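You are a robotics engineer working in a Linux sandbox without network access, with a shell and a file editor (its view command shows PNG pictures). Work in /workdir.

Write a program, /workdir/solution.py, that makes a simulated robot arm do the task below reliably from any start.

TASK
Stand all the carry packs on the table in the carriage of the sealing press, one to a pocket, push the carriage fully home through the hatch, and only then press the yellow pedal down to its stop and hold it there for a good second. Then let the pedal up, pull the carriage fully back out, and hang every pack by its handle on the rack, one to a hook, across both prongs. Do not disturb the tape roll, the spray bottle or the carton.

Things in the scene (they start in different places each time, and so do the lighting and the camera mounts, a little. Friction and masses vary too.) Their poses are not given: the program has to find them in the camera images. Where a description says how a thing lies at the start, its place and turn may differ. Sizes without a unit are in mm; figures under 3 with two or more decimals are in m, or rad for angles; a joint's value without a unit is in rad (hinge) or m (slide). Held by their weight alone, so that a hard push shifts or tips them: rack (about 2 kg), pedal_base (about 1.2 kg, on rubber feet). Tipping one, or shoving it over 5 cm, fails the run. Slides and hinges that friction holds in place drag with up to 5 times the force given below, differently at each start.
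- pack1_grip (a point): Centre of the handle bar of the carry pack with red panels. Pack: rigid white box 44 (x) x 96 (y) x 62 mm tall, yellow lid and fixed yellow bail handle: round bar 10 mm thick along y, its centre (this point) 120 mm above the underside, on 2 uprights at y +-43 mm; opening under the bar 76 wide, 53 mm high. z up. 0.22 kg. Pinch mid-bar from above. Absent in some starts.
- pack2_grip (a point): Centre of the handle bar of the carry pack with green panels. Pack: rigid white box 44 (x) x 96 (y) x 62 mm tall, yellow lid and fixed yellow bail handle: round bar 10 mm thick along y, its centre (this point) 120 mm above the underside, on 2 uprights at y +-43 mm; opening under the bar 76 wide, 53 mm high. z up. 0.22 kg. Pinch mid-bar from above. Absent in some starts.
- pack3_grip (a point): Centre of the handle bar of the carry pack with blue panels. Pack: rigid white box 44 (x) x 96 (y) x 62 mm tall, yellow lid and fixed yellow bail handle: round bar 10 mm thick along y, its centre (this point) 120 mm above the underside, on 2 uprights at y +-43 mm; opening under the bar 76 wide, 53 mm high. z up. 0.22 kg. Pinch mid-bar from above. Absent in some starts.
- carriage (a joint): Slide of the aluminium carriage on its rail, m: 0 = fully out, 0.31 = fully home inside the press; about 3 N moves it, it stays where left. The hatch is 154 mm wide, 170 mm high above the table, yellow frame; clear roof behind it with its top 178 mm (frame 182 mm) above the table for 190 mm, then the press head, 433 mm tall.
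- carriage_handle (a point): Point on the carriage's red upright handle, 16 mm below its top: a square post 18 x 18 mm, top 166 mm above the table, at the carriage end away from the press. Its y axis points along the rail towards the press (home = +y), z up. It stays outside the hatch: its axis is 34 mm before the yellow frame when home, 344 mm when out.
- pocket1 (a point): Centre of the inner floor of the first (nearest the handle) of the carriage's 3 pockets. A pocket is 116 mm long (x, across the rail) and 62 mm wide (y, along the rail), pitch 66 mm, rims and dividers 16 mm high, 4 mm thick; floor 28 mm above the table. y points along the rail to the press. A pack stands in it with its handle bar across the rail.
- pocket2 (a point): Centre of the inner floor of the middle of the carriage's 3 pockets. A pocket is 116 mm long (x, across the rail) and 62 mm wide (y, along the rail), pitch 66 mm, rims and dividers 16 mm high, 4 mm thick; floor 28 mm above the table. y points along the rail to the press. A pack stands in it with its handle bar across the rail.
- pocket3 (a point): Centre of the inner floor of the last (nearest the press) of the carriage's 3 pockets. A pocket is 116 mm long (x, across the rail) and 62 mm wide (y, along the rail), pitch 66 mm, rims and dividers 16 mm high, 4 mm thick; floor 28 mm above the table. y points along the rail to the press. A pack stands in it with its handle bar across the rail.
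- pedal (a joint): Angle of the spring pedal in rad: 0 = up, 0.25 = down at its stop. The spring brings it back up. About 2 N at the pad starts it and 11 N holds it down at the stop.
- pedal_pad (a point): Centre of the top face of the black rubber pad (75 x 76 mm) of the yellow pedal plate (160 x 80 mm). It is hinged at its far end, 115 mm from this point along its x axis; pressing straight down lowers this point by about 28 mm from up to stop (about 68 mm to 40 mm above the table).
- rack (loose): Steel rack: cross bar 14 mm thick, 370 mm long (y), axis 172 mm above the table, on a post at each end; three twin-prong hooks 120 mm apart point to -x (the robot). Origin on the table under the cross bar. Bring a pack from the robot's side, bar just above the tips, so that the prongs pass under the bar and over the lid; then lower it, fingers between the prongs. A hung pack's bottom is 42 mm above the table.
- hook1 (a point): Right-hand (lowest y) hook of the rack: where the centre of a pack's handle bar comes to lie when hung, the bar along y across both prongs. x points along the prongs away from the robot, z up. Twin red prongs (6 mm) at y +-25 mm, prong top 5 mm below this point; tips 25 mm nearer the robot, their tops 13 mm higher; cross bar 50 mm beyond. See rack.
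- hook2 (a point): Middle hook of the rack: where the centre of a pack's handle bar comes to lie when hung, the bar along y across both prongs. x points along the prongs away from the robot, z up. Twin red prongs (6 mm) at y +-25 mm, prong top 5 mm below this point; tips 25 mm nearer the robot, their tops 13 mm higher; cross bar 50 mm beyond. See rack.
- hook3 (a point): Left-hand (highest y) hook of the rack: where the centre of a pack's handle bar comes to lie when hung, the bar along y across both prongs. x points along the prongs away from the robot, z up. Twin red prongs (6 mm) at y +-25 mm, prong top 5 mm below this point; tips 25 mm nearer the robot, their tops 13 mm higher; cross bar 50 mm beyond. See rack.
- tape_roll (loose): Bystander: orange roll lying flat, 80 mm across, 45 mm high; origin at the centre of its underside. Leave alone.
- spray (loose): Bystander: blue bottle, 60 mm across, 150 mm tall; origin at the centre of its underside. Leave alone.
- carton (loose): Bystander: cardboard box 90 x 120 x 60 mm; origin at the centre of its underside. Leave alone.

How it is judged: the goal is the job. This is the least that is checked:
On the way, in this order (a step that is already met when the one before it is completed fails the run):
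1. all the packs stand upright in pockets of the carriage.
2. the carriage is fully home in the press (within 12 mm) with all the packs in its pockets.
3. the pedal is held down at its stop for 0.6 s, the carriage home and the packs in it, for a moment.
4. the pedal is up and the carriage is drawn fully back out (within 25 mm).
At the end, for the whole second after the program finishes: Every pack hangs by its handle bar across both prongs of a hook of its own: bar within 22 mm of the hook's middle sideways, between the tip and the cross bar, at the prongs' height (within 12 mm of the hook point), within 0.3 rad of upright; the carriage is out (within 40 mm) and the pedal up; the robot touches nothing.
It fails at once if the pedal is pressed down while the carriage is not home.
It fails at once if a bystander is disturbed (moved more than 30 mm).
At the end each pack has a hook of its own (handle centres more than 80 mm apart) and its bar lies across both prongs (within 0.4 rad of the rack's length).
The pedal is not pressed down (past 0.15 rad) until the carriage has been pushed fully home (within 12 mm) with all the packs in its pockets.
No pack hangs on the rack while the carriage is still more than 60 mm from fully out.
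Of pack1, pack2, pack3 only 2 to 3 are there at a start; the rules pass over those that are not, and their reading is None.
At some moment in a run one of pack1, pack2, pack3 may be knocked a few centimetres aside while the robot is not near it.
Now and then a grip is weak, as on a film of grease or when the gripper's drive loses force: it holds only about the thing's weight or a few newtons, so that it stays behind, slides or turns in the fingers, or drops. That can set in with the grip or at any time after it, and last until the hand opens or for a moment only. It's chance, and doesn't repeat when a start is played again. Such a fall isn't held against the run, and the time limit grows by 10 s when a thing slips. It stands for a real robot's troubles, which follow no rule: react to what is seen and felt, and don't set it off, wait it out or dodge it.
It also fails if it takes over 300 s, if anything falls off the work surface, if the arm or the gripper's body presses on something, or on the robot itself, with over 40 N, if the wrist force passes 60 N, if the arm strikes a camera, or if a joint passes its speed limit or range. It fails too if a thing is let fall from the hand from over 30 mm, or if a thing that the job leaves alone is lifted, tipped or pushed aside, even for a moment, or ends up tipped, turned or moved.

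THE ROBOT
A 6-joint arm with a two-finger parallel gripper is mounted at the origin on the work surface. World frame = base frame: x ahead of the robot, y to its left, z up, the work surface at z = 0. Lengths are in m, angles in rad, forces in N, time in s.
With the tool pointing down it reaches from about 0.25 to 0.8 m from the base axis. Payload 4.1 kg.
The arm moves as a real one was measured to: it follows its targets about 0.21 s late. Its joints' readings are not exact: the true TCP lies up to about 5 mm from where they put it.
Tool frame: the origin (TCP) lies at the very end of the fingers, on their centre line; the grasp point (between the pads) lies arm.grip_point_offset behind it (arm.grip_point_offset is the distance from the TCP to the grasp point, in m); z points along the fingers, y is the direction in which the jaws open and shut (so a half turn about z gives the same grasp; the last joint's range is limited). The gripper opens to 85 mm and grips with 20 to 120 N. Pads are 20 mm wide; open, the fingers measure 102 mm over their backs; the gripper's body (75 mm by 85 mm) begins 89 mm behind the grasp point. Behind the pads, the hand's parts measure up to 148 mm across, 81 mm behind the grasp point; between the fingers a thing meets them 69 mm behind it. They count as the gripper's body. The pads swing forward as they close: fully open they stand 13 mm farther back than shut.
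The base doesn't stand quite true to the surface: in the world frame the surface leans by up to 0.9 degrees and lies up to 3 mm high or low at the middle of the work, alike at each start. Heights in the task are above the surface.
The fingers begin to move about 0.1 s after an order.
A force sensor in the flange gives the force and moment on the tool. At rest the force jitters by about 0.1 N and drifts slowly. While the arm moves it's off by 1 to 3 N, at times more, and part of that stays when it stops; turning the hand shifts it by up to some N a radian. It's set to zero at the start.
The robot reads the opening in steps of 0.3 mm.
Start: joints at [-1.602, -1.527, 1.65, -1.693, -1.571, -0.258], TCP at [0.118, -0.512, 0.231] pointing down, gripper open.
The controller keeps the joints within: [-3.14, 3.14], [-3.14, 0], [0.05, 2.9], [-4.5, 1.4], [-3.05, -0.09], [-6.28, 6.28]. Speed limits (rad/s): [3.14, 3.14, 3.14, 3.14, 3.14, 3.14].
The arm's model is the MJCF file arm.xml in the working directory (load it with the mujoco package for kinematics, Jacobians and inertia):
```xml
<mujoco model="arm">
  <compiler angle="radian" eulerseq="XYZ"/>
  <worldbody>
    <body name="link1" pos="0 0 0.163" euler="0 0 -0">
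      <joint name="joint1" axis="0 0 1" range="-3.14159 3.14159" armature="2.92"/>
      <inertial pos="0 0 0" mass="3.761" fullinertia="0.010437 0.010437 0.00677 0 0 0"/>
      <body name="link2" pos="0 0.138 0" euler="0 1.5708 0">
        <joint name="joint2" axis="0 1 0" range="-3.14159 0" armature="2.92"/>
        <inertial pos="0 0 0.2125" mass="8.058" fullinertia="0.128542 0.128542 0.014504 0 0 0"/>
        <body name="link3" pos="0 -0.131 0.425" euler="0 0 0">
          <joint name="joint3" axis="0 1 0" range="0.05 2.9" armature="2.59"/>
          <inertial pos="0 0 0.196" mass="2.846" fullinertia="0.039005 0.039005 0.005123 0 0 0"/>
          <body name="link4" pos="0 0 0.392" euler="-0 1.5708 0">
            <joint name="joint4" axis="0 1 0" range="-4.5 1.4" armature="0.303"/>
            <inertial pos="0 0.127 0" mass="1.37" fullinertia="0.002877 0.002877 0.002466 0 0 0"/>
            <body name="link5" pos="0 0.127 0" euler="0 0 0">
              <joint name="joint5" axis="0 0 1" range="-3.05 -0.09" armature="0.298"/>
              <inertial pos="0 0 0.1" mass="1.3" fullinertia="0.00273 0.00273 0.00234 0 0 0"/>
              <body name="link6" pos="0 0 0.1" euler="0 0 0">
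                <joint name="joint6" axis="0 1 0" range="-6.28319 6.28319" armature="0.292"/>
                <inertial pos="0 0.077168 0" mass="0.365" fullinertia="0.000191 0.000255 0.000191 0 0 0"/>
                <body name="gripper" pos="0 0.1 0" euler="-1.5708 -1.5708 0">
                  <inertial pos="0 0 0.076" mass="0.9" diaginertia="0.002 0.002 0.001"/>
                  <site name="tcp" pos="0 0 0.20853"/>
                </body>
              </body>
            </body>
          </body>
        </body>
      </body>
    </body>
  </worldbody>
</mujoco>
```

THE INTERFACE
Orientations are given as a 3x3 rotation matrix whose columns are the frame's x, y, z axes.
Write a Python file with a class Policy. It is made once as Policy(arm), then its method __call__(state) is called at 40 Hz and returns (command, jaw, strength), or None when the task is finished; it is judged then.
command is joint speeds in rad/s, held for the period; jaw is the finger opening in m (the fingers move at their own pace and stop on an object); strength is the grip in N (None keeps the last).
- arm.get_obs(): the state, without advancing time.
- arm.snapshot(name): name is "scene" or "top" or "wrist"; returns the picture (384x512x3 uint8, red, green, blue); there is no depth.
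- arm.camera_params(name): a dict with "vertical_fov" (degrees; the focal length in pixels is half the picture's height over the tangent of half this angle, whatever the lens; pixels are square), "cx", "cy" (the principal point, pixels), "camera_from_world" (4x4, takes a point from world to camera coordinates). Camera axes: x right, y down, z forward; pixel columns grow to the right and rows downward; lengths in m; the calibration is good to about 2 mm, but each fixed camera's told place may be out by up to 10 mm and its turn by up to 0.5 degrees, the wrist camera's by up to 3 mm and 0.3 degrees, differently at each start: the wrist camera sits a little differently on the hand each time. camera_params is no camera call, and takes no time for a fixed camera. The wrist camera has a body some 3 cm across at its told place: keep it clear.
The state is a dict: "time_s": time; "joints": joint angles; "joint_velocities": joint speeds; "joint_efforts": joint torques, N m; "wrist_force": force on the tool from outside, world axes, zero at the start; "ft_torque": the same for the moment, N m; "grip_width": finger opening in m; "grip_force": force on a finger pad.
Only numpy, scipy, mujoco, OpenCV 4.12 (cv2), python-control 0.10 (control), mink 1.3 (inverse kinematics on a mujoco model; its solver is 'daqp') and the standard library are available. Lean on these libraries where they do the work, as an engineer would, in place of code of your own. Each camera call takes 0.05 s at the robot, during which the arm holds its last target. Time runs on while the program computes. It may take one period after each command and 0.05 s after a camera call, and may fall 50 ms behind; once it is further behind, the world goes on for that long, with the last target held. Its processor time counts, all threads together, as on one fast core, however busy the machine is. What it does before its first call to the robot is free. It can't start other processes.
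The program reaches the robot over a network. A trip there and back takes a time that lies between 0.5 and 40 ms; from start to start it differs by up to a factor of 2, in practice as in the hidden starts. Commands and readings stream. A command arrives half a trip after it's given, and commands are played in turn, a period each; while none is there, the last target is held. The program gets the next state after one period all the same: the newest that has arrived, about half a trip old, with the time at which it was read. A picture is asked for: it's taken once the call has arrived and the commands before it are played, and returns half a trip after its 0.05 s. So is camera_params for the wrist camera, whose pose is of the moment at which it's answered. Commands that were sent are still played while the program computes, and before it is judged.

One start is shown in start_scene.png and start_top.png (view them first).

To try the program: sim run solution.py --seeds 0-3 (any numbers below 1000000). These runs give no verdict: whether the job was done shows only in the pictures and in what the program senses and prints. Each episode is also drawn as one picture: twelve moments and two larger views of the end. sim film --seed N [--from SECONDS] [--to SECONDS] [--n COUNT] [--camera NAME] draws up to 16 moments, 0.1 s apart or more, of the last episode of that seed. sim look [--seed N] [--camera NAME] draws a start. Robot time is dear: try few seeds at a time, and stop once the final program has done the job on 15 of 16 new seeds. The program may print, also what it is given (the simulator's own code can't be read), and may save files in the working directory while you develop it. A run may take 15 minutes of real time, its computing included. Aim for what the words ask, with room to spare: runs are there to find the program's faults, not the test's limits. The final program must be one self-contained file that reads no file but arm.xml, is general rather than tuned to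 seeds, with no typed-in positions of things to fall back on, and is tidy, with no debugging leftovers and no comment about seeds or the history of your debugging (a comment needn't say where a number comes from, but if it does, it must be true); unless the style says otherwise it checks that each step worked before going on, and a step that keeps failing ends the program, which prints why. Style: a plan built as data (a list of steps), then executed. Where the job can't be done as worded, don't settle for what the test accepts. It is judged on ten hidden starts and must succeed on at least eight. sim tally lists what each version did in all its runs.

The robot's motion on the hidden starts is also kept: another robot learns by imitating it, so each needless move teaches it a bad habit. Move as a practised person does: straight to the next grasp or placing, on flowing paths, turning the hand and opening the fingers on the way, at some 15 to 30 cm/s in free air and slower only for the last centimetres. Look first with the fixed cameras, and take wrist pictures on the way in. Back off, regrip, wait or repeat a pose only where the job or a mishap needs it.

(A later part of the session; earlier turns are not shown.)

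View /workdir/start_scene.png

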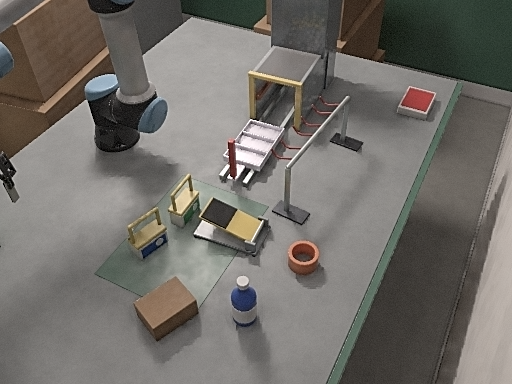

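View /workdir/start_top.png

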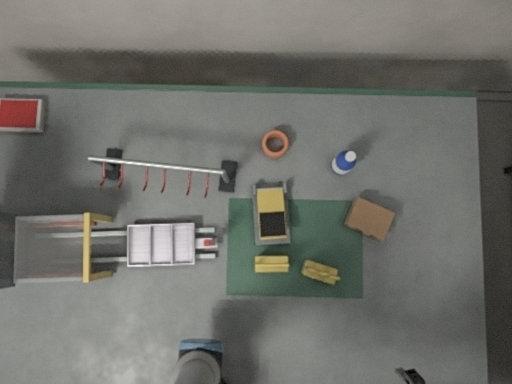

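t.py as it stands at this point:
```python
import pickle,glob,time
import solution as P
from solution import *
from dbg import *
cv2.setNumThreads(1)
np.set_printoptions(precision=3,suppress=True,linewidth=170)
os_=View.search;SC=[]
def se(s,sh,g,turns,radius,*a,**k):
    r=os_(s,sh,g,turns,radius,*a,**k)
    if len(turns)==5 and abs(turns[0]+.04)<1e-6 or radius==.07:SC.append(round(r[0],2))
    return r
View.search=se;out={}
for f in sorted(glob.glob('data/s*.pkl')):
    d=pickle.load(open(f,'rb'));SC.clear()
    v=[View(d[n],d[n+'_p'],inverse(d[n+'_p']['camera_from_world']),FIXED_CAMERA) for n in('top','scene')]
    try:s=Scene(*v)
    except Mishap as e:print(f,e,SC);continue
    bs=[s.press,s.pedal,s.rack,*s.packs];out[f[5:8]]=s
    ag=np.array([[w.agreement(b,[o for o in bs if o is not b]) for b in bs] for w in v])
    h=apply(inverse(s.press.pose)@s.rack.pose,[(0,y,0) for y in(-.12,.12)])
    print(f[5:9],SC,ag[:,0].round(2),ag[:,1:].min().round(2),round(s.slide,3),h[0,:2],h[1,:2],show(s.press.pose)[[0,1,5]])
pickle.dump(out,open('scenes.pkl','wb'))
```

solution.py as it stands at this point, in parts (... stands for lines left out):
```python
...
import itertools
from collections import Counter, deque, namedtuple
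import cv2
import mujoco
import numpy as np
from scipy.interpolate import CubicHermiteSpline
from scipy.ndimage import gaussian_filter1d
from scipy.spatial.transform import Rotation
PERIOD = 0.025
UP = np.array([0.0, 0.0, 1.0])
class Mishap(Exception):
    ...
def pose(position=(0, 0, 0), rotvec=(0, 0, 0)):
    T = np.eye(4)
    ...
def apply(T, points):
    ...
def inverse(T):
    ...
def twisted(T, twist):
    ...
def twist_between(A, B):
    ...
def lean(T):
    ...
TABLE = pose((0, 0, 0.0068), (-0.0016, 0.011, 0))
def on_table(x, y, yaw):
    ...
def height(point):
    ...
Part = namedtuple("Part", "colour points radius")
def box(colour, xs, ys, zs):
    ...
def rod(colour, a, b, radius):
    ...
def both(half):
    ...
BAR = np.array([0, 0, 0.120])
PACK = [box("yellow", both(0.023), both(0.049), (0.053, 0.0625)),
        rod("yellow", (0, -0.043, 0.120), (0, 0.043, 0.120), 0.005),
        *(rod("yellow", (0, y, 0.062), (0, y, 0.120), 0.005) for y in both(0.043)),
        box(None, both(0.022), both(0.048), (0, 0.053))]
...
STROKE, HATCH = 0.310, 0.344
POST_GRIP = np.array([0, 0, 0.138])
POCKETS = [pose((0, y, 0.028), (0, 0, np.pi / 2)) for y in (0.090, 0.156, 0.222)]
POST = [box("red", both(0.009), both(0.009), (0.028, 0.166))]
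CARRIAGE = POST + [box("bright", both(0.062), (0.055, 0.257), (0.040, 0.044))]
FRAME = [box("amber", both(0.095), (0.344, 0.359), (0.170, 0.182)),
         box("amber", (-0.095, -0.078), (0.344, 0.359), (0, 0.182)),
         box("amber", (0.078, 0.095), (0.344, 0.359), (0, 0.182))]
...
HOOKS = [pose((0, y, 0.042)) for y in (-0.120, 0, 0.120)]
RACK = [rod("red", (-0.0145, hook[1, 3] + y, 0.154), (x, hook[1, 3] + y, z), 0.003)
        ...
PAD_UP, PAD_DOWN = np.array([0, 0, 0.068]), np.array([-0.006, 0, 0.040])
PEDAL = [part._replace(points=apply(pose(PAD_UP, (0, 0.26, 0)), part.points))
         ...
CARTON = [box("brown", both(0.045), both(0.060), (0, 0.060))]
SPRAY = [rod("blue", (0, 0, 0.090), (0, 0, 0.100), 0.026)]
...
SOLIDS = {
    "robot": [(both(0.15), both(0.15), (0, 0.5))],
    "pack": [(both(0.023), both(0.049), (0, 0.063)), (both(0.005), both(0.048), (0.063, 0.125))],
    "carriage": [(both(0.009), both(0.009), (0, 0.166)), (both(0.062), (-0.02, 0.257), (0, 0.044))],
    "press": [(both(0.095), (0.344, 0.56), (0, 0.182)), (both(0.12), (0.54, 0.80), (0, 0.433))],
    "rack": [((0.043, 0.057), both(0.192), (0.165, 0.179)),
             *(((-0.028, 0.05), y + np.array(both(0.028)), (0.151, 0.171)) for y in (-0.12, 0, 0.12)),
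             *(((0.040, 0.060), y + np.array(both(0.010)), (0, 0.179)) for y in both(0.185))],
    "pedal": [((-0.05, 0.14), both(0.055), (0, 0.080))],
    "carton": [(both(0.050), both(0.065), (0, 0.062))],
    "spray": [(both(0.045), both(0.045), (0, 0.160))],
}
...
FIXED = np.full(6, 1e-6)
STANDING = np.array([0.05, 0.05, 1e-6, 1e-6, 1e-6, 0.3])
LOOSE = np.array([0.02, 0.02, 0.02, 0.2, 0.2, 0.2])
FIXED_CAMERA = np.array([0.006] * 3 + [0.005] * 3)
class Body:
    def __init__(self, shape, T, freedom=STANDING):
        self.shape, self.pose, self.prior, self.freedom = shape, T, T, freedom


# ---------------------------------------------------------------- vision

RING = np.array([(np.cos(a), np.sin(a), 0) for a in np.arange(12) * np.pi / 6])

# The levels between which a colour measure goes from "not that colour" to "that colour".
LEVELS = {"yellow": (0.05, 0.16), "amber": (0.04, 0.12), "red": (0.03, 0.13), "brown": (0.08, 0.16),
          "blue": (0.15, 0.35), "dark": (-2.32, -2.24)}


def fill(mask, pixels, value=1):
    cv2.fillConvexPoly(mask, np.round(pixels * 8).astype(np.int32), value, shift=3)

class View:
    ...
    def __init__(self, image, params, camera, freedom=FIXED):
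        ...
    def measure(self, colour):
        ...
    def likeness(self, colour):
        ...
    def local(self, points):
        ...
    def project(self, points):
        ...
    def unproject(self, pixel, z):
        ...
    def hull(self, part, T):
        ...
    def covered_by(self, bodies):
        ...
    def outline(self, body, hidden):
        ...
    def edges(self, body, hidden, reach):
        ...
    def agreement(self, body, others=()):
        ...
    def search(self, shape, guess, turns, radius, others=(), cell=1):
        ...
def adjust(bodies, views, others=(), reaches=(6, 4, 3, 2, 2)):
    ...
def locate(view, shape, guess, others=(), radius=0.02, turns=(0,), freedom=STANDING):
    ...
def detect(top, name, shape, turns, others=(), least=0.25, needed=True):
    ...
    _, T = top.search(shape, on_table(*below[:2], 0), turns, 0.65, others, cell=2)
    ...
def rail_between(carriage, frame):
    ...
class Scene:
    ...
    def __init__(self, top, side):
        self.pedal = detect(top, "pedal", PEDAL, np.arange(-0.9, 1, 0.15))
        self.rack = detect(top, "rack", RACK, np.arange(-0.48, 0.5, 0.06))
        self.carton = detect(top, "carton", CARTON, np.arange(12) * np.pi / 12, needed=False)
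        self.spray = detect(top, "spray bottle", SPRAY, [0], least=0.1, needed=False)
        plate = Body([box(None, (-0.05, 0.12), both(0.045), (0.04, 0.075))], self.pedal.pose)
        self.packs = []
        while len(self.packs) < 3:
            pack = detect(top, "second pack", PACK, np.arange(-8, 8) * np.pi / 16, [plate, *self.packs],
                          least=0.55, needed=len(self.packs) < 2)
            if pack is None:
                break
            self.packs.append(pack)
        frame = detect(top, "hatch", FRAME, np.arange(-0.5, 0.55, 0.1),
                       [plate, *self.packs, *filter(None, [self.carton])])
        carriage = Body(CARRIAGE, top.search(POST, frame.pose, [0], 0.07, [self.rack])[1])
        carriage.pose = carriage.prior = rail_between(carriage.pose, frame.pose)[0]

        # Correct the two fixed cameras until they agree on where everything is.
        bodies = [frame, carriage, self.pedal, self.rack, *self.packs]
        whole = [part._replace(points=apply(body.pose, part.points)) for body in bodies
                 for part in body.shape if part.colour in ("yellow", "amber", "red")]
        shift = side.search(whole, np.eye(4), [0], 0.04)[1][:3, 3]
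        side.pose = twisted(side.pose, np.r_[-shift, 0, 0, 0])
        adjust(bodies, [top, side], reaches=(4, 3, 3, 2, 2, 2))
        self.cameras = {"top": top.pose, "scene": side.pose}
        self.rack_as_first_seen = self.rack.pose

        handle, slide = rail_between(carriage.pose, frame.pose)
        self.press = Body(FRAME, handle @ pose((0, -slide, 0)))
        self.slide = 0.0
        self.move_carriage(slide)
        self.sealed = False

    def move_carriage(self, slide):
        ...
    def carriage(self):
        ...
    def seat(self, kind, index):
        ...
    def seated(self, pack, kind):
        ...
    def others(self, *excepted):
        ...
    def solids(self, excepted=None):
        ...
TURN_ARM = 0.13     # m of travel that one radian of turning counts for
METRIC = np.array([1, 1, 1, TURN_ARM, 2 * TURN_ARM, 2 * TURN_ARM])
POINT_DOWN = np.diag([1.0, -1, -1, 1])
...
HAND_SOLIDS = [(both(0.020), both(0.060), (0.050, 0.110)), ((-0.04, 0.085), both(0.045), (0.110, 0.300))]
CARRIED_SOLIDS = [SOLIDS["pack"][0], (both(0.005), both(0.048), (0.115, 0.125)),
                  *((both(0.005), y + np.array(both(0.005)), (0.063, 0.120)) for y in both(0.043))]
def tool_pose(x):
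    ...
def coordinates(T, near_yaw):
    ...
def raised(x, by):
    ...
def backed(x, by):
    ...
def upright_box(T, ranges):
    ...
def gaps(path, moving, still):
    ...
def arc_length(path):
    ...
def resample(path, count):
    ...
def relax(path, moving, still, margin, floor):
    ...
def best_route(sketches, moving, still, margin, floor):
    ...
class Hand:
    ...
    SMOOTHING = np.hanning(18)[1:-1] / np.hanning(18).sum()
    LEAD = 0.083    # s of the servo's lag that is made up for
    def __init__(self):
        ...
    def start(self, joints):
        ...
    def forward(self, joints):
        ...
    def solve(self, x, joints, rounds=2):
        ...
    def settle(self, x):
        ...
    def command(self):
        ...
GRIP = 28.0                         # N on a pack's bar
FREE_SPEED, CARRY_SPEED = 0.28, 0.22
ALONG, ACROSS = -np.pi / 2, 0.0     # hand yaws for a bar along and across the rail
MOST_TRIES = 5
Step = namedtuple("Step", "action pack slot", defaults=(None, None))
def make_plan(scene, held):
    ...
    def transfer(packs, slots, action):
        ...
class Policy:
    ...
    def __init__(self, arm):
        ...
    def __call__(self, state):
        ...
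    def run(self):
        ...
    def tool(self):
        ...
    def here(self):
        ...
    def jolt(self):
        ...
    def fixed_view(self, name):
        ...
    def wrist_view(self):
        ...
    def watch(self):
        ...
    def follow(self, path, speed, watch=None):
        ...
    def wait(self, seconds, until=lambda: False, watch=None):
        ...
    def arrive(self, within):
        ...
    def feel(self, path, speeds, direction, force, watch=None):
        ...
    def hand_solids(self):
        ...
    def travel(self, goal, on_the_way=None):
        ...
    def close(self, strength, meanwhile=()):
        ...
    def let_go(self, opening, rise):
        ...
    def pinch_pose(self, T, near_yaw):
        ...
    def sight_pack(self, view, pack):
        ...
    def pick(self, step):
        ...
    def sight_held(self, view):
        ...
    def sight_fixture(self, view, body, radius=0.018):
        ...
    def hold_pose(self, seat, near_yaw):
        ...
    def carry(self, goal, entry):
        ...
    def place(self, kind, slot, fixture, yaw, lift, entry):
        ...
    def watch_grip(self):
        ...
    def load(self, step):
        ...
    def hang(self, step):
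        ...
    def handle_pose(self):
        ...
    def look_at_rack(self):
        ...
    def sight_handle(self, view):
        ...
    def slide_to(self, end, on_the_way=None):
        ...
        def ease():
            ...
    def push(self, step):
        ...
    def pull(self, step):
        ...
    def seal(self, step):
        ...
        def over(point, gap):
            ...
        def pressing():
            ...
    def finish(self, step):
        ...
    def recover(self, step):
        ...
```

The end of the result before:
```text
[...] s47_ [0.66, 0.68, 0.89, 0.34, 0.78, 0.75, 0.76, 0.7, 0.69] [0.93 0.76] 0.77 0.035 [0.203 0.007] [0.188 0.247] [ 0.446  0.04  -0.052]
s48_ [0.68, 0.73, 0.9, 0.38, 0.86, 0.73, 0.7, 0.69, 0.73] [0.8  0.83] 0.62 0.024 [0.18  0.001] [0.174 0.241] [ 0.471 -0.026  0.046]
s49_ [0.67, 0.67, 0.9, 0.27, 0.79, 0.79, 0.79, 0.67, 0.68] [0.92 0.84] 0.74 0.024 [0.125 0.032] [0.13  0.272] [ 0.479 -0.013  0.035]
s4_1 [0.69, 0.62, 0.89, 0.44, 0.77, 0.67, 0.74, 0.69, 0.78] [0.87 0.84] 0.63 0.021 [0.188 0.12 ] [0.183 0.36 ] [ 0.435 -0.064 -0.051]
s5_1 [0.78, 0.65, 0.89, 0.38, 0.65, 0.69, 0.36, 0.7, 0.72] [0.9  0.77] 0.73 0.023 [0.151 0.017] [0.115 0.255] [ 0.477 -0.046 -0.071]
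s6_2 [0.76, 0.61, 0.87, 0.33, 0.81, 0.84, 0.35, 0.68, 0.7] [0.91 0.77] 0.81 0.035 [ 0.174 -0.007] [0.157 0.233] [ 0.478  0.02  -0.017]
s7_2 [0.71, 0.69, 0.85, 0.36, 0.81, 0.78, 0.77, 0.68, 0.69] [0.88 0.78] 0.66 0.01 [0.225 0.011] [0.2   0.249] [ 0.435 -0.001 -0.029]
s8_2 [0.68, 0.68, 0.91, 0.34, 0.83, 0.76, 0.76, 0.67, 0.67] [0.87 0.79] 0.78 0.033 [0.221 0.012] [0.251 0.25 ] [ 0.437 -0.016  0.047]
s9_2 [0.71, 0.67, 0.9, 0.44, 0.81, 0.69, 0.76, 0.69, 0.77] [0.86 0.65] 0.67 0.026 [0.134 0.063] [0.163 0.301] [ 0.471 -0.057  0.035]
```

```bash
cd /workdir; python - <<'E'
s=open('part1.py').read()
fr='''        frame = detect(top, "hatch", FRAME, np.arange(-0.5, 0.55, 0.1),
                       [plate, *self.packs, *filter(None, [self.carton])])
'''
s=s.replace(fr,'').replace('''        self.packs = []
        while''','''        taken = [plate, *filter(None, [self.carton])]
        frame = detect(top, "hatch", FRAME, np.arange(-0.5, 0.55, 0.1), taken)
        self.packs = []
        while''').replace("[plate, *self.packs],\n                          least=0.55","[*taken, frame, *self.packs],\n                          least=0.48").replace('"blue": (0.15, 0.35)','"blue": (0.10, 0.25)')
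open('part1.py','w').write(s)
E
cat part1.py part2.py > solution.py; python t.py | cut -c1-64 | paste - -; sim run dev.py --seeds 1
```

```text
s0_1 [0.69, 0.64, 0.91, 0.6, 0.65, 0.83, 0.75, 0.81, 0.69] [0.89	s10_ [0.67, 0.54, 0.88, 0.59, 0.7, 0.8, 0.74, 0.7, 0.75] [0.87 0
s11_ [0.68, 0.72, 0.9, 0.6, 0.69, 0.8, 0.72, 0.77, 0.78] [0.93 0	s12_ [0.79, 0.67, 0.88, 0.65, 0.72, 0.85, 0.65, 0.7, 0.84] [0.87
s13_ [0.7, 0.55, 0.9, 0.58, 0.64, 0.83, 0.8, 0.83, 0.63] [0.91 0	s14_ [0.72, 0.62, 0.87, 0.6, 0.71, 0.75, 0.68, 0.75, 0.79] [0.88
s15_ [0.74, 0.64, 0.88, 0.63, 0.71, 0.78, 0.67, 0.65, 0.8] [0.83	s16_ [0.64, 0.69, 0.84, 0.58, 0.68, 0.8, 0.79, 0.3, 0.76] [0.82 
s17_ [0.7, 0.69, 0.9, 0.61, 0.7, 0.81, 0.81, 0.81, 0.8] [0.88 0.	s18_ [0.7, 0.67, 0.84, 0.59, 0.7, 0.77, 0.73, 0.74, 0.76] [0.89 
s19_ [0.71, 0.66, 0.87, 0.61, 0.63, 0.83, 0.75, 0.79, 0.7] [0.79	s1_1 [0.69, 0.64, 0.91, 0.64, 0.73, 0.77, 0.68, 0.72, 0.8] [0.88
s20_ [0.77, 0.54, 0.91, 0.54, 0.69, 0.77, 0.8, 0.79, 0.7] [0.84 	s21_ [0.7, 0.66, 0.85, 0.55, 0.71, 0.8, 0.81, 0.29, 0.75] [0.95 
s22_ [0.72, 0.69, 0.88, 0.6, 0.69, 0.78, 0.79, 0.77, 0.76] [0.91	s23_ [0.64, 0.69, 0.92, 0.6, 0.69, 0.84, 0.74, 0.72, 0.67] [0.91
s24_ [0.69, 0.7, 0.9, 0.63, 0.67, 0.73, 0.67, 0.26, 0.71] [0.9  	s25_ [0.51, 0.67, 0.85, 0.28, 0.7, 0.79, 0.79, 0.28, 0.81] [0.91
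s26_ [0.41, 0.71, 0.9, 0.56, 0.69, 0.75, 0.78, 0.73, 0.74] [0.94	s27_ [0.71, 0.69, 0.9, 0.53, 0.68, 0.8, 0.74, 0.28, 0.73] [0.87 
s28_ [0.72, 0.6, 0.89, 0.54, 0.67, 0.84, 0.85, 0.32, 0.76] [0.87	s29_ [0.66, 0.7, 0.89, 0.58, 0.67, 0.67, 0.74, 0.28, 0.79] [0.85
s2_1 [0.64, 0.63, 0.87, 0.64, 0.68, 0.82, 0.86, 0.81, 0.73] [0.9	s30_ [0.7, 0.67, 0.9, 0.65, 0.66, 0.74, 0.81, 0.27, 0.79] [0.87 
s31_ [0.66, 0.68, 0.91, 0.59, 0.58, 0.78, 0.77, 0.29, 0.7] [0.87	s32_ [0.75, 0.69, 0.89, 0.58, 0.71, 0.83, 0.78, 0.86, 0.8] [0.92
s33_ [0.7, 0.67, 0.91, 0.64, 0.72, 0.83, 0.78, 0.3, 0.67] [0.89 	s34_ [0.6, 0.68, 0.86, 0.41, 0.67, 0.77, 0.63, 0.71, 0.8] [0.92 
s35_ [0.54, 0.72, 0.85, 0.54, 0.73, 0.78, 0.75, 0.65, 0.8] [0.93	s36_ [0.64, 0.63, 0.89, 0.6, 0.73, 0.73, 0.69, 0.64, 0.72] [0.92
s37_ [0.68, 0.7, 0.9, 0.63, 0.64, 0.77, 0.8, 0.27, 0.79] [0.89 0	s38_ [0.73, 0.71, 0.9, 0.58, 0.71, 0.81, 0.77, 0.27, 0.78] [0.9 
s39_ [0.67, 0.67, 0.87, 0.39, 0.69, 0.75, 0.71, 0.69, 0.78] [0.8	s3_1 [0.65, 0.63, 0.85, 0.53, 0.71, 0.72, 0.76, 0.8, 0.69] [0.86
s40_ [0.68, 0.63, 0.86, 0.58, 0.64, 0.79, 0.77, 0.81, 0.73] [0.8	s41_ [0.74, 0.68, 0.87, 0.23, 0.69, 0.74, 0.74, 0.26, 0.77] [0.9
s42_ [0.68, 0.67, 0.9, 0.63, 0.69, 0.85, 0.86, 0.8, 0.72] [0.91 	s43_ [0.68, 0.58, 0.87, 0.39, 0.69, 0.76, 0.7, 0.66, 0.78] [0.88
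s44_ [0.65, 0.63, 0.91, 0.54, 0.68, 0.76, 0.77, 0.29, 0.72] [0.8	s45_ [0.73, 0.69, 0.92, 0.62, 0.7, 0.78, 0.8, 0.27, 0.77] [0.88 
s46_ [0.65, 0.61, 0.83, 0.66, 0.64, 0.86, 0.83, 0.31, 0.73] [0.9	s47_ [0.66, 0.68, 0.89, 0.56, 0.7, 0.78, 0.75, 0.76, 0.69] [0.93
s48_ [0.68, 0.73, 0.9, 0.6, 0.69, 0.86, 0.73, 0.7, 0.73] [0.8  0	s49_ [0.67, 0.67, 0.9, 0.51, 0.67, 0.79, 0.79, 0.79, 0.68] [0.92
s4_1 [0.69, 0.62, 0.89, 0.61, 0.69, 0.77, 0.67, 0.74, 0.78] [0.8	s5_1 [0.78, 0.65, 0.89, 0.61, 0.7, 0.65, 0.69, 0.23, 0.72] [0.9 
s6_2 [0.76, 0.61, 0.87, 0.58, 0.68, 0.81, 0.84, 0.31, 0.7] [0.91	s7_2 [0.71, 0.69, 0.85, 0.58, 0.68, 0.81, 0.78, 0.77, 0.69] [0.8
s8_2 [0.68, 0.68, 0.91, 0.57, 0.67, 0.83, 0.76, 0.76, 0.67] [0.8	s9_2 [0.71, 0.67, 0.9, 0.63, 0.69, 0.81, 0.69, 0.76, 0.77] [0.86
seed 1: ran (13.39 s, 0.22 s of it while the program computed)
  peaks (forces smoothed over 0.04 s; joint_speed as a share of its limit): {'wrist_N': 15.5, 'joint_speed': 0.23}
  printed:
    id 17298
    12.1 s: load failed: there is no room to bring the pack to its place.
    Stopped: no recovery yet.
seed 1 drawn, picture: /workdir/pics/film_56_1.png
1 run
```

```bash
cd /workdir; python rd.py 17298; python rd.py 17298 p; python rd.py 17298 3 9 2
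```

View /workdir/m.png

```text
0.0 pick 0 None
   route len=0.51 room=61 ends=208,61 zmax=0.231
   pic2 pack ag=0.99 d=[  4.3  -3.5  -0.   -0.   -0.  -36.5]
3.7 load 0 2
   route len=0.46 room=13 ends=30,13 zmax=0.175
   pic3 held d=[ 0.6  0.  -0.  -0.   0.  -0.4] mount [0.     0.7467 0.    ]
   pic3 press ag=0.87 d=[ 4.  -7.2 -0.  -0.  -0.  -2.1]
   7.51 feel True to-end=[ 0. -0.  4.]
   pic4 pack ag=0.95 d=[ 0.4 -0.3 -0.   0.   0.  -7.4]
8.0 pick 1 None
   route len=0.67 room=24 ends=24,61 zmax=0.194
   pic5 pack ag=0.98 d=[ 2.5 -7.4 -0.  -0.  -0.  10.9]
11.9 load 1 1
   route len=0.64 room=-1 ends=-1,13 zmax=0.173
12.1 s: load failed: there is no room to bring the pack to its place.
12.1 recover 1 1
Stopped: no recovery yet.
3.000 [ 421.1 -102.7  138.6] [ 421.7 -103.8  103.6] [-0.6 -0.2  0.2] [-0.01 -0.03 -0.01] 51.9 0.0
3.050 [ 421.5 -103.2  132.2] [ 421.7 -103.8  103.6] [ 0.1 -0.6 -0.3] [-0.01 -0.03  0.  ] 51.9 0.0
3.100 [ 421.7 -103.5  126. ] [ 421.7 -103.8  103.6] [-0.2 -0.1 -0.1] [-0.01 -0.03 -0.  ] 51.9 0.0
3.150 [ 421.8 -103.6  120.2] [ 421.7 -103.8  103.6] [0.3 0.2 0.1] [ 0.01 -0.02 -0.01] 51.9 0.0
3.200 [ 421.7 -103.7  115.1] [ 421.7 -103.8  103.6] [ 0.6  0.1 -0.6] [-0.01 -0.02 -0.01] 51.9 0.0
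3.250 [ 421.7 -103.7  111. ] [ 421.7 -103.8  103.6] [ 0.5  0.4 -0.9] [ 0.   -0.01 -0.  ] 51.9 0.0
3.300 [ 421.6 -103.7  108. ] [ 421.7 -103.8  103.6] [-0.4 -0.1 -0.4] [-0.01 -0.02 -0.  ] 51.9 0.0
3.350 [ 421.6 -103.7  106.1] [ 421.7 -103.8  103.6] [-0.5 -0.4 -0.3] [-0.   -0.02  0.  ] 47.1 0.0
3.400 [ 421.6 -103.7  104.9] [ 421.7 -103.8  103.6] [-0.1 -0.   0.2] [-0.01 -0.02 -0.  ] 40.0 0.0
3.450 [ 421.6 -103.7  104.3] [ 421.7 -103.8  103.6] [-0.2  0.4  0.2] [-0.   -0.03  0.  ] 32.2 0.0
3.500 [ 421.7 -103.7  104. ] [ 421.7 -103.8  103.6] [-0.   0.3  0. ] [-0.01 -0.02 -0.  ] 24.7 0.0
3.550 [ 421.7 -103.7  103.8] [ 421.7 -103.8  103.6] [0.2 0.4 0.1] [-0.   -0.02 -0.  ] 17.3 0.0
3.600 [ 421.7 -103.8  103.7] [ 421.7 -103.8  103.6] [-0.4  0.   0.2] [-0.04  0.04 -0.01] 9.8 0.7
3.650 [ 421.8 -103.8  103.8] [ 421.7 -103.8  103.6] [-0.7  0.4  2.7] [ 0.08  0.21 -0.02] 7.5 29.4
3.700 [ 421.8 -103.8  103.8] [ 421.7 -103.8  103.6] [-0.8  0.4  3.2] [ 0.1   0.25 -0.02] 7.5 29.4
3.750 [ 421.8 -103.8  103.8] [ 421.7 -103.8  103.6] [-0.6  0.6  3.3] [ 0.11  0.25 -0.02] 7.5 29.4
3.800 [ 421.8 -103.8  103.8] [ 421.7 -103.8  103.6] [-0.7  0.6  3.4] [ 0.11  0.26 -0.02] 7.5 29.4
3.850 [ 421.8 -103.8  103.8] [ 421.7 -103.8  109.1] [-0.8  0.8  3.5] [ 0.12  0.26 -0.02] 7.5 29.5
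3.900 [ 421.8 -103.8  103.8] [ 421.7 -103.8  120. ] [-1.   0.7  3.6] [ 0.11  0.26 -0.02] 7.5 29.5
3.950 [ 421.8 -103.8  103.8] [ 421.7 -103.8  131. ] [-0.6  0.5  2.8] [ 0.09  0.2  -0.01] 7.5 29.4
4.000 [ 421.7 -103.8  103.9] [ 421.7 -103.8  142. ] [ 0.1  0.4 -2. ] [-0.   -0.05  0.  ] 7.5 29.0
4.050 [ 421.5 -103.7  104.5] [ 421.7 -103.8  153. ] [-0.2  0.5 -2.5] [ 0.01 -0.01 -0.  ] 7.5 29.0
4.100 [ 421.4 -103.6  106.6] [419.2 -99.2 159.1] [-0.3  0.2 -3.3] [ 0.01 -0.03  0.  ] 7.5 29.0
4.150 [ 421.4 -103.6  110.6] [414.4 -90.2 160.5] [ 0.1 -0.1 -2.9] [ 0.01 -0.02  0.  ] 7.5 29.0
4.200 [ 421.4 -103.6  116.8] [409.6 -81.2 161.9] [-0.2 -0.5 -3. ] [-0.   -0.03  0.  ] 7.5 29.0
4.250 [ 421.4 -103.4  124.8] [404.8 -72.2 163.3] [-0.  -0.9 -2.7] [-0.04 -0.04  0.  ] 7.5 29.0
4.300 [ 421.2 -102.9  133.6] [400.  -63.3 164.6] [ 0.8 -0.5 -1.8] [-0.11 -0.07 -0.  ] 7.5 29.0
4.350 [ 420.4 -101.2  142. ] [395.2 -54.2 165.8] [ 0.7 -1.  -0.8] [-0.14 -0.11 -0.01] 7.5 29.0
4.400 [418.7 -97.9 149. ] [390.4 -45.2 167. ] [ 0.5 -1.   0. ] [-0.17 -0.11  0.  ] 7.5 29.0
4.450 [416.  -92.8 154.4] [385.7 -36.2 168.1] [ 0.4 -1.2 -0.5] [-0.15 -0.1   0.  ] 7.5 29.0
4.500 [412.3 -86.  158.1] [381.  -27.1 169.1] [ 0.7 -0.3 -0.4] [-0.09 -0.07  0.01] 7.5 29.0
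4.550 [408.1 -78.2 160.7] [376.3 -18.  169.8] [ 1.6 -0.1 -0.6] [-0.05 -0.06 -0.  ] 7.5 29.0
4.600 [403.7 -69.7 162.7] [371.7  -8.9 170.5] [ 1.2 -0.5 -0.8] [-0.03 -0.04  0.01] 7.5 29.0
4.650 [399.  -61.  164.3] [367.2   0.3 171.1] [ 1.3 -0.7 -1.3] [-0.01 -0.03  0.  ] 7.5 29.0
4.700 [394.3 -52.1 165.7] [362.8   9.5 171.5] [ 1.1 -0.7 -2.3] [-0.   -0.02  0.01] 7.5 29.0
4.750 [389.7 -43.2 166.9] [358.5  18.8 172. ] [ 1.1  0.4 -1. ] [-0.   -0.02  0.02] 7.5 29.0
4.800 [385.  -34.1 168. ] [354.5  28.1 172.3] [ 0.8  0.4 -1.1] [ 0.   -0.01  0.02] 7.5 29.0
4.850 [380.3 -25.1 168.9] [350.7  37.5 172.7] [ 1.3  0.4 -1.3] [-0.   -0.02  0.01] 7.5 29.0
4.900 [375.7 -16.  169.7] [347.3  47.  173. ] [ 0.6  0.7 -1.6] [ 0.01 -0.01  0.01] 7.5 29.0
4.950 [371.2  -6.8 170.4] [344.3  56.6 173.2] [ 0.3 -0.2 -1.9] [ 0.01 -0.01  0.02] 7.5 29.0
5.000 [366.8   2.4 171. ] [341.9  66.3 173.5] [ 0.2  0.1 -1. ] [ 0.   -0.01  0.02] 7.5 29.0
5.050 [362.5  11.6 171.5] [340.2  76.2 173.7] [-0.   0.5 -1.7] [-0.   -0.    0.01] 7.5 29.0
5.100 [358.4  20.9 171.9] [339.6  86.  174. ] [ 1.1  1.4 -1.8] [-0.01 -0.    0.03] 7.5 29.0
5.150 [354.6  30.3 172.3] [339.9  95.8 174.2] [ 1.   0.5 -1.2] [0.   0.01 0.02] 7.5 29.0
5.200 [351.   39.7 172.6] [341.  105.5 174.3] [ 0.8  1.2 -1.5] [-0.    0.02  0.03] 7.5 29.0
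5.250 [347.9  49.2 173. ] [342.7 115.1 174.5] [ 0.8  1.6 -2.8] [0.01 0.01 0.02] 7.5 29.0
5.300 [345.3  58.8 173.2] [344.9 124.6 174.7] [ 0.6  0.7 -1.3] [0.01 0.03 0.03] 7.5 29.0
5.350 [343.4  68.5 173.5] [347.5 134.1 174.8] [ 0.7  0.3 -1.6] [0.01 0.04 0.02] 7.5 29.0
5.400 [342.2  78.1 173.7] [350.4 143.4 174.9] [ 0.5  0.8 -2.1] [0.   0.05 0.03] 7.5 29.0
5.450 [341.7  87.8 173.9] [353.4 152.7 175. ] [ 1.2  1.5 -2. ] [0.01 0.05 0.03] 7.5 29.0
5.500 [342.   97.5 174.1] [356.6 161.9 175.1] [ 0.9  1.1 -1.6] [0.03 0.04 0.03] 7.5 29.0
5.550 [343.  107.1 174.3] [360.  171.1 175.1] [ 1.7  1.7 -1.2] [0.03 0.03 0.03] 7.5 29.0
5.600 [344.6 116.6 174.5] [363.4 180.2 175. ] [ 0.9  2.8 -2.2] [0.03 0.02 0.04] 7.5 29.0
5.650 [346.6 126.  174.7] [366.9 189.4 174.9] [ 1.8  2.4 -2.6] [0.02 0.02 0.04] 7.5 29.0
5.700 [349.  135.4 174.8] [370.5 198.5 174.7] [ 0.9  1.9 -2.2] [0.02 0.01 0.03] 7.5 29.0
5.750 [351.7 144.7 174.9] [374.1 207.6 174.4] [ 1.6  3.7 -2.1] [ 0.02 -0.    0.05] 7.5 29.0
5.800 [354.7 154.  175. ] [377.7 216.6 174. ] [ 1.6  2.6 -2. ] [ 0.01 -0.    0.05] 7.5 29.0
5.850 [357.8 163.2 175. ] [381.4 225.7 173.4] [ 1.3  2.6 -1.8] [ 0.02 -0.01  0.04] 7.5 29.0
5.900 [361.1 172.4 175. ] [385.  234.7 172.6] [ 0.8  3.3 -1.8] [ 0.02 -0.01  0.06] 7.5 29.0
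5.950 [364.4 181.6 174.9] [388.7 243.7 171.6] [ 0.6  3.2 -2.2] [ 0.02 -0.02  0.06] 7.5 29.0
6.000 [367.9 190.7 174.8] [392.4 252.6 170.2] [ 0.5  2.2 -1.2] [ 0.02 -0.02  0.06] 7.5 29.0
6.050 [371.4 199.8 174.5] [396.  261.4 168.5] [ 1.8  2.6 -0.8] [ 0.02 -0.02  0.06] 7.5 29.0
6.100 [375.  208.9 174.1] [399.5 269.8 166.3] [ 1.   3.8 -1.6] [ 0.02 -0.01  0.06] 7.5 29.0
6.150 [378.6 218.  173.6] [402.8 277.8 163.8] [ 1.6  3.9 -1.6] [ 0.03 -0.02  0.06] 7.5 29.0
6.200 [382.3 227.  172.9] [405.9 285.4 161.1] [ 0.8  4.5 -1.1] [ 0.03 -0.02  0.06] 7.5 29.0
6.308 [390.  246.2 170.6] [409.8 278.2 161.1] [ 1.9  4.6 -1.9] [ 0.16 -0.09  0.08] 7.5 29.0
6.358 [392.9 253.5 169.3] [409.8 278.2 159.6] [ 1.4  5.  -1.9] [ 0.11 -0.06  0.07] 7.5 29.0
6.408 [395.5 260.  168. ] [409.8 278.2 158.1] [ 1.4  4.8 -1. ] [ 0.04 -0.01  0.07] 7.5 29.0
6.458 [398.1 266.  166.6] [409.8 278.2 156.1] [ 1.1  4.6 -2. ] [ 0.09 -0.01  0.07] 7.5 29.0
6.508 [400.9 271.2 165. ] [409.8 278.2 153.1] [ 1.5  4.8 -1.6] [ 0.14 -0.03  0.08] 7.5 29.0
6.558 [403.4 275.  163.4] [409.8 278.2 150.1] [ 1.3  5.8 -1.5] [ 0.19 -0.06  0.08] 7.5 29.0
6.608 [405.6 277.2 161.8] [409.8 278.2 147.2] [ 1.2  5.3 -2. ] [ 0.16 -0.07  0.07] 7.5 29.0
6.658 [407.3 278.2 160.2] [409.8 278.2 144.2] [ 1.1  4.9 -1.5] [ 0.1  -0.08  0.08] 7.5 29.0
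6.708 [408.5 278.3 158.5] [409.8 278.2 141.2] [ 0.6  4.2 -0.8] [ 0.05 -0.07  0.08] 7.5 29.0
6.758 [409.1 278.3 156.7] [409.8 278.2 138.2] [ 1.2  4.5 -1. ] [ 0.02 -0.06  0.08] 7.5 29.0
6.808 [409.3 278.2 154.4] [409.8 278.2 135.2] [ 1.3  5.1 -1.7] [ 0.03 -0.04  0.09] 7.5 29.0
6.858 [409.5 278.2 151.9] [409.8 278.2 134.4] [ 1.4  5.3 -1.4] [ 0.03 -0.04  0.07] 7.5 29.0
6.908 [409.6 278.2 149.2] [409.8 278.2 133.7] [ 0.8  4.6 -1.6] [ 0.03 -0.02  0.08] 7.5 29.0
6.958 [409.6 278.2 146.3] [409.8 278.2 133. ] [ 0.8  5.2 -1.1] [ 0.02 -0.03  0.08] 7.5 29.0
7.008 [409.7 278.2 143.5] [409.8 278.2 132.3] [ 1.   4.5 -1.5] [ 0.02 -0.03  0.08] 7.5 29.0
7.058 [409.6 278.2 140.8] [409.8 278.2 131.6] [ 1.3  4.5 -1.8] [ 0.02 -0.03  0.08] 7.5 29.0
7.108 [409.6 278.2 138.5] [409.8 278.2 130.9] [ 0.9  5.3 -1.4] [ 0.02 -0.02  0.08] 7.5 29.0
7.158 [409.6 278.2 136.6] [409.8 278.2 130.2] [ 0.8  5.1 -1.9] [ 0.03 -0.03  0.08] 7.5 29.0
7.208 [409.6 278.2 135.1] [409.8 278.2 129.5] [ 0.8  4.5 -1.7] [ 0.02 -0.02  0.07] 7.5 29.0
7.258 [409.6 278.2 133.9] [409.8 278.2 128.8] [ 0.9  4.5 -1.6] [ 0.03 -0.02  0.08] 7.5 29.0
7.308 [409.6 278.2 133. ] [409.8 278.2 128.1] [ 0.9  4.7 -1.1] [ 0.03 -0.03  0.08] 7.5 29.0
7.358 [409.7 278.2 132.2] [409.8 278.2 127.4] [ 0.7  4.5 -1.1] [ 0.02 -0.03  0.06] 7.5 29.0
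7.408 [409.7 278.2 131.4] [409.8 278.2 126.8] [ 1.   4.4 -1.1] [ 0.02 -0.02  0.08] 7.5 29.0
7.458 [409.7 278.2 130.7] [409.8 278.2 126.1] [ 1.   4.6 -1.1] [ 0.03 -0.03  0.09] 7.5 29.0
7.508 [409.8 278.2 130.1] [409.8 278.2 130.1] [-0.3  2.8  8.7] [-0.43  0.34  0.09] 7.5 29.9
7.558 [410.1 278.2 129.9] [409.8 278.2 130.1] [-2.6  1.8 16.2] [-0.78  1.06  0.09] 7.5 30.6
7.608 [410.3 278.2 129.9] [409.8 278.2 130.1] [-2.3  2.2 15.2] [-0.72  0.99  0.09] 7.5 30.5
7.658 [410.1 278.2 129.8] [409.8 278.2 130.1] [ 0.8  3.9 -0.1] [-0.09 -0.09  0.08] 12.2 0.1
7.708 [409.8 278.2 129.6] [409.9 278.2 138.8] [1.2 4.8 0.2] [ 0.02 -0.01  0.09] 19.7 0.0
7.758 [409.8 278.2 129.7] [410.  278.2 147.5] [1.2 4.5 0.3] [ 0.02 -0.03  0.08] 27.1 0.0
7.808 [409.8 278.2 129.8] [410.1 278.2 156.3] [1.3 4.8 0.2] [ 0.02 -0.03  0.08] 33.6 0.0
7.858 [409.7 278.2 130.3] [410.2 278.2 165. ] [ 1.3  4.6 -0.3] [ 0.02 -0.03  0.08] 33.9 0.0
7.908 [409.7 278.1 131.4] [410.3 278.2 173.7] [ 1.2  4.5 -0.6] [ 0.02 -0.02  0.08] 33.9 0.0
7.958 [409.7 278.1 133.9] [410.3 278.2 178.1] [ 1.6  4.7 -0.9] [ 0.02 -0.03  0.08] 33.9 0.0
8.067 [409.9 278.2 144.1] [410.3 278.2 178.1] [0.6 5.7 0.2] [ 0.03 -0.03  0.08] 33.9 0.0
8.117 [410.  278.2 149.1] [410.  265.4 179.4] [ 1.1  4.9 -0.4] [ 0.02 -0.01  0.08] 33.9 0.0
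8.167 [410.  278.2 154.6] [409.6 252.6 180.7] [ 1.4  4.5 -0.7] [ 0.03 -0.02  0.07] 38.6 0.0
8.217 [410.1 278.1 160.6] [409.3 239.7 182. ] [ 1.2  5.5 -1.1] [ 0.06 -0.01  0.09] 46.1 0.0
8.267 [410.2 277.6 166.4] [408.9 226.9 183.2] [0.7 5.2 0. ] [ 0.1  -0.02  0.08] 51.5 0.0
8.317 [410.3 276.  171.3] [408.6 214.  184.5] [0.8 5.5 0.3] [ 0.15 -0.03  0.08] 51.9 0.0
8.367 [410.3 272.4 174.9] [408.2 201.2 185.7] [0.7 6.1 1. ] [ 0.2  -0.03  0.09] 51.9 0.0
8.417 [410.1 266.3 177.4] [407.9 188.3 186.9] [1.3 6.1 0.8] [ 0.2  -0.01  0.09] 51.9 0.0
8.467 [409.9 257.8 179.2] [407.5 175.5 188.1] [ 1.4  5.7 -0.3] [ 0.16 -0.03  0.09] 51.9 0.0
8.517 [409.7 247.4 180.7] [407.2 162.6 189.2] [ 0.7  5.5 -0. ] [ 0.11 -0.03  0.08] 51.9 0.0
8.567 [409.4 235.8 182.1] [406.8 149.7 190.2] [ 1.3  4.9 -0.6] [ 0.06 -0.03  0.08] 51.9 0.0
8.617 [409.1 223.5 183.5] [406.5 136.9 191.1] [ 1.6  5.2 -1. ] [ 0.04 -0.02  0.08] 51.9 0.0
8.667 [408.9 211.  184.7] [406.1 124.  191.9] [ 0.8  4.6 -0.4] [ 0.03 -0.03  0.07] 51.9 0.0
8.717 [408.5 198.3 186. ] [405.8 111.1 192.5] [ 1.2  4.1 -0.6] [ 0.03 -0.03  0.08] 51.9 0.0
8.767 [408.2 185.6 187.2] [405.4  98.2 192.9] [ 2.1  3.9 -0.1] [ 0.03 -0.03  0.07] 51.9 0.0
8.817 [407.9 172.8 188.3] [405.1  85.3 193.2] [ 1.7  3.  -0.1] [ 0.02 -0.03  0.06] 51.9 0.0
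8.867 [407.6 159.9 189.3] [404.7  72.4 193.4] [ 1.   3.  -0.2] [ 0.02 -0.03  0.06] 51.9 0.0
8.917 [407.2 147.1 190.3] [404.4  59.5 193.5] [ 0.3  4.  -0.5] [ 0.01 -0.03  0.06] 51.9 0.0
8.967 [406.9 134.2 191.1] [404.   46.6 193.6] [ 1.4  2.7 -0.2] [ 0.01 -0.02  0.07] 51.9 0.0
```

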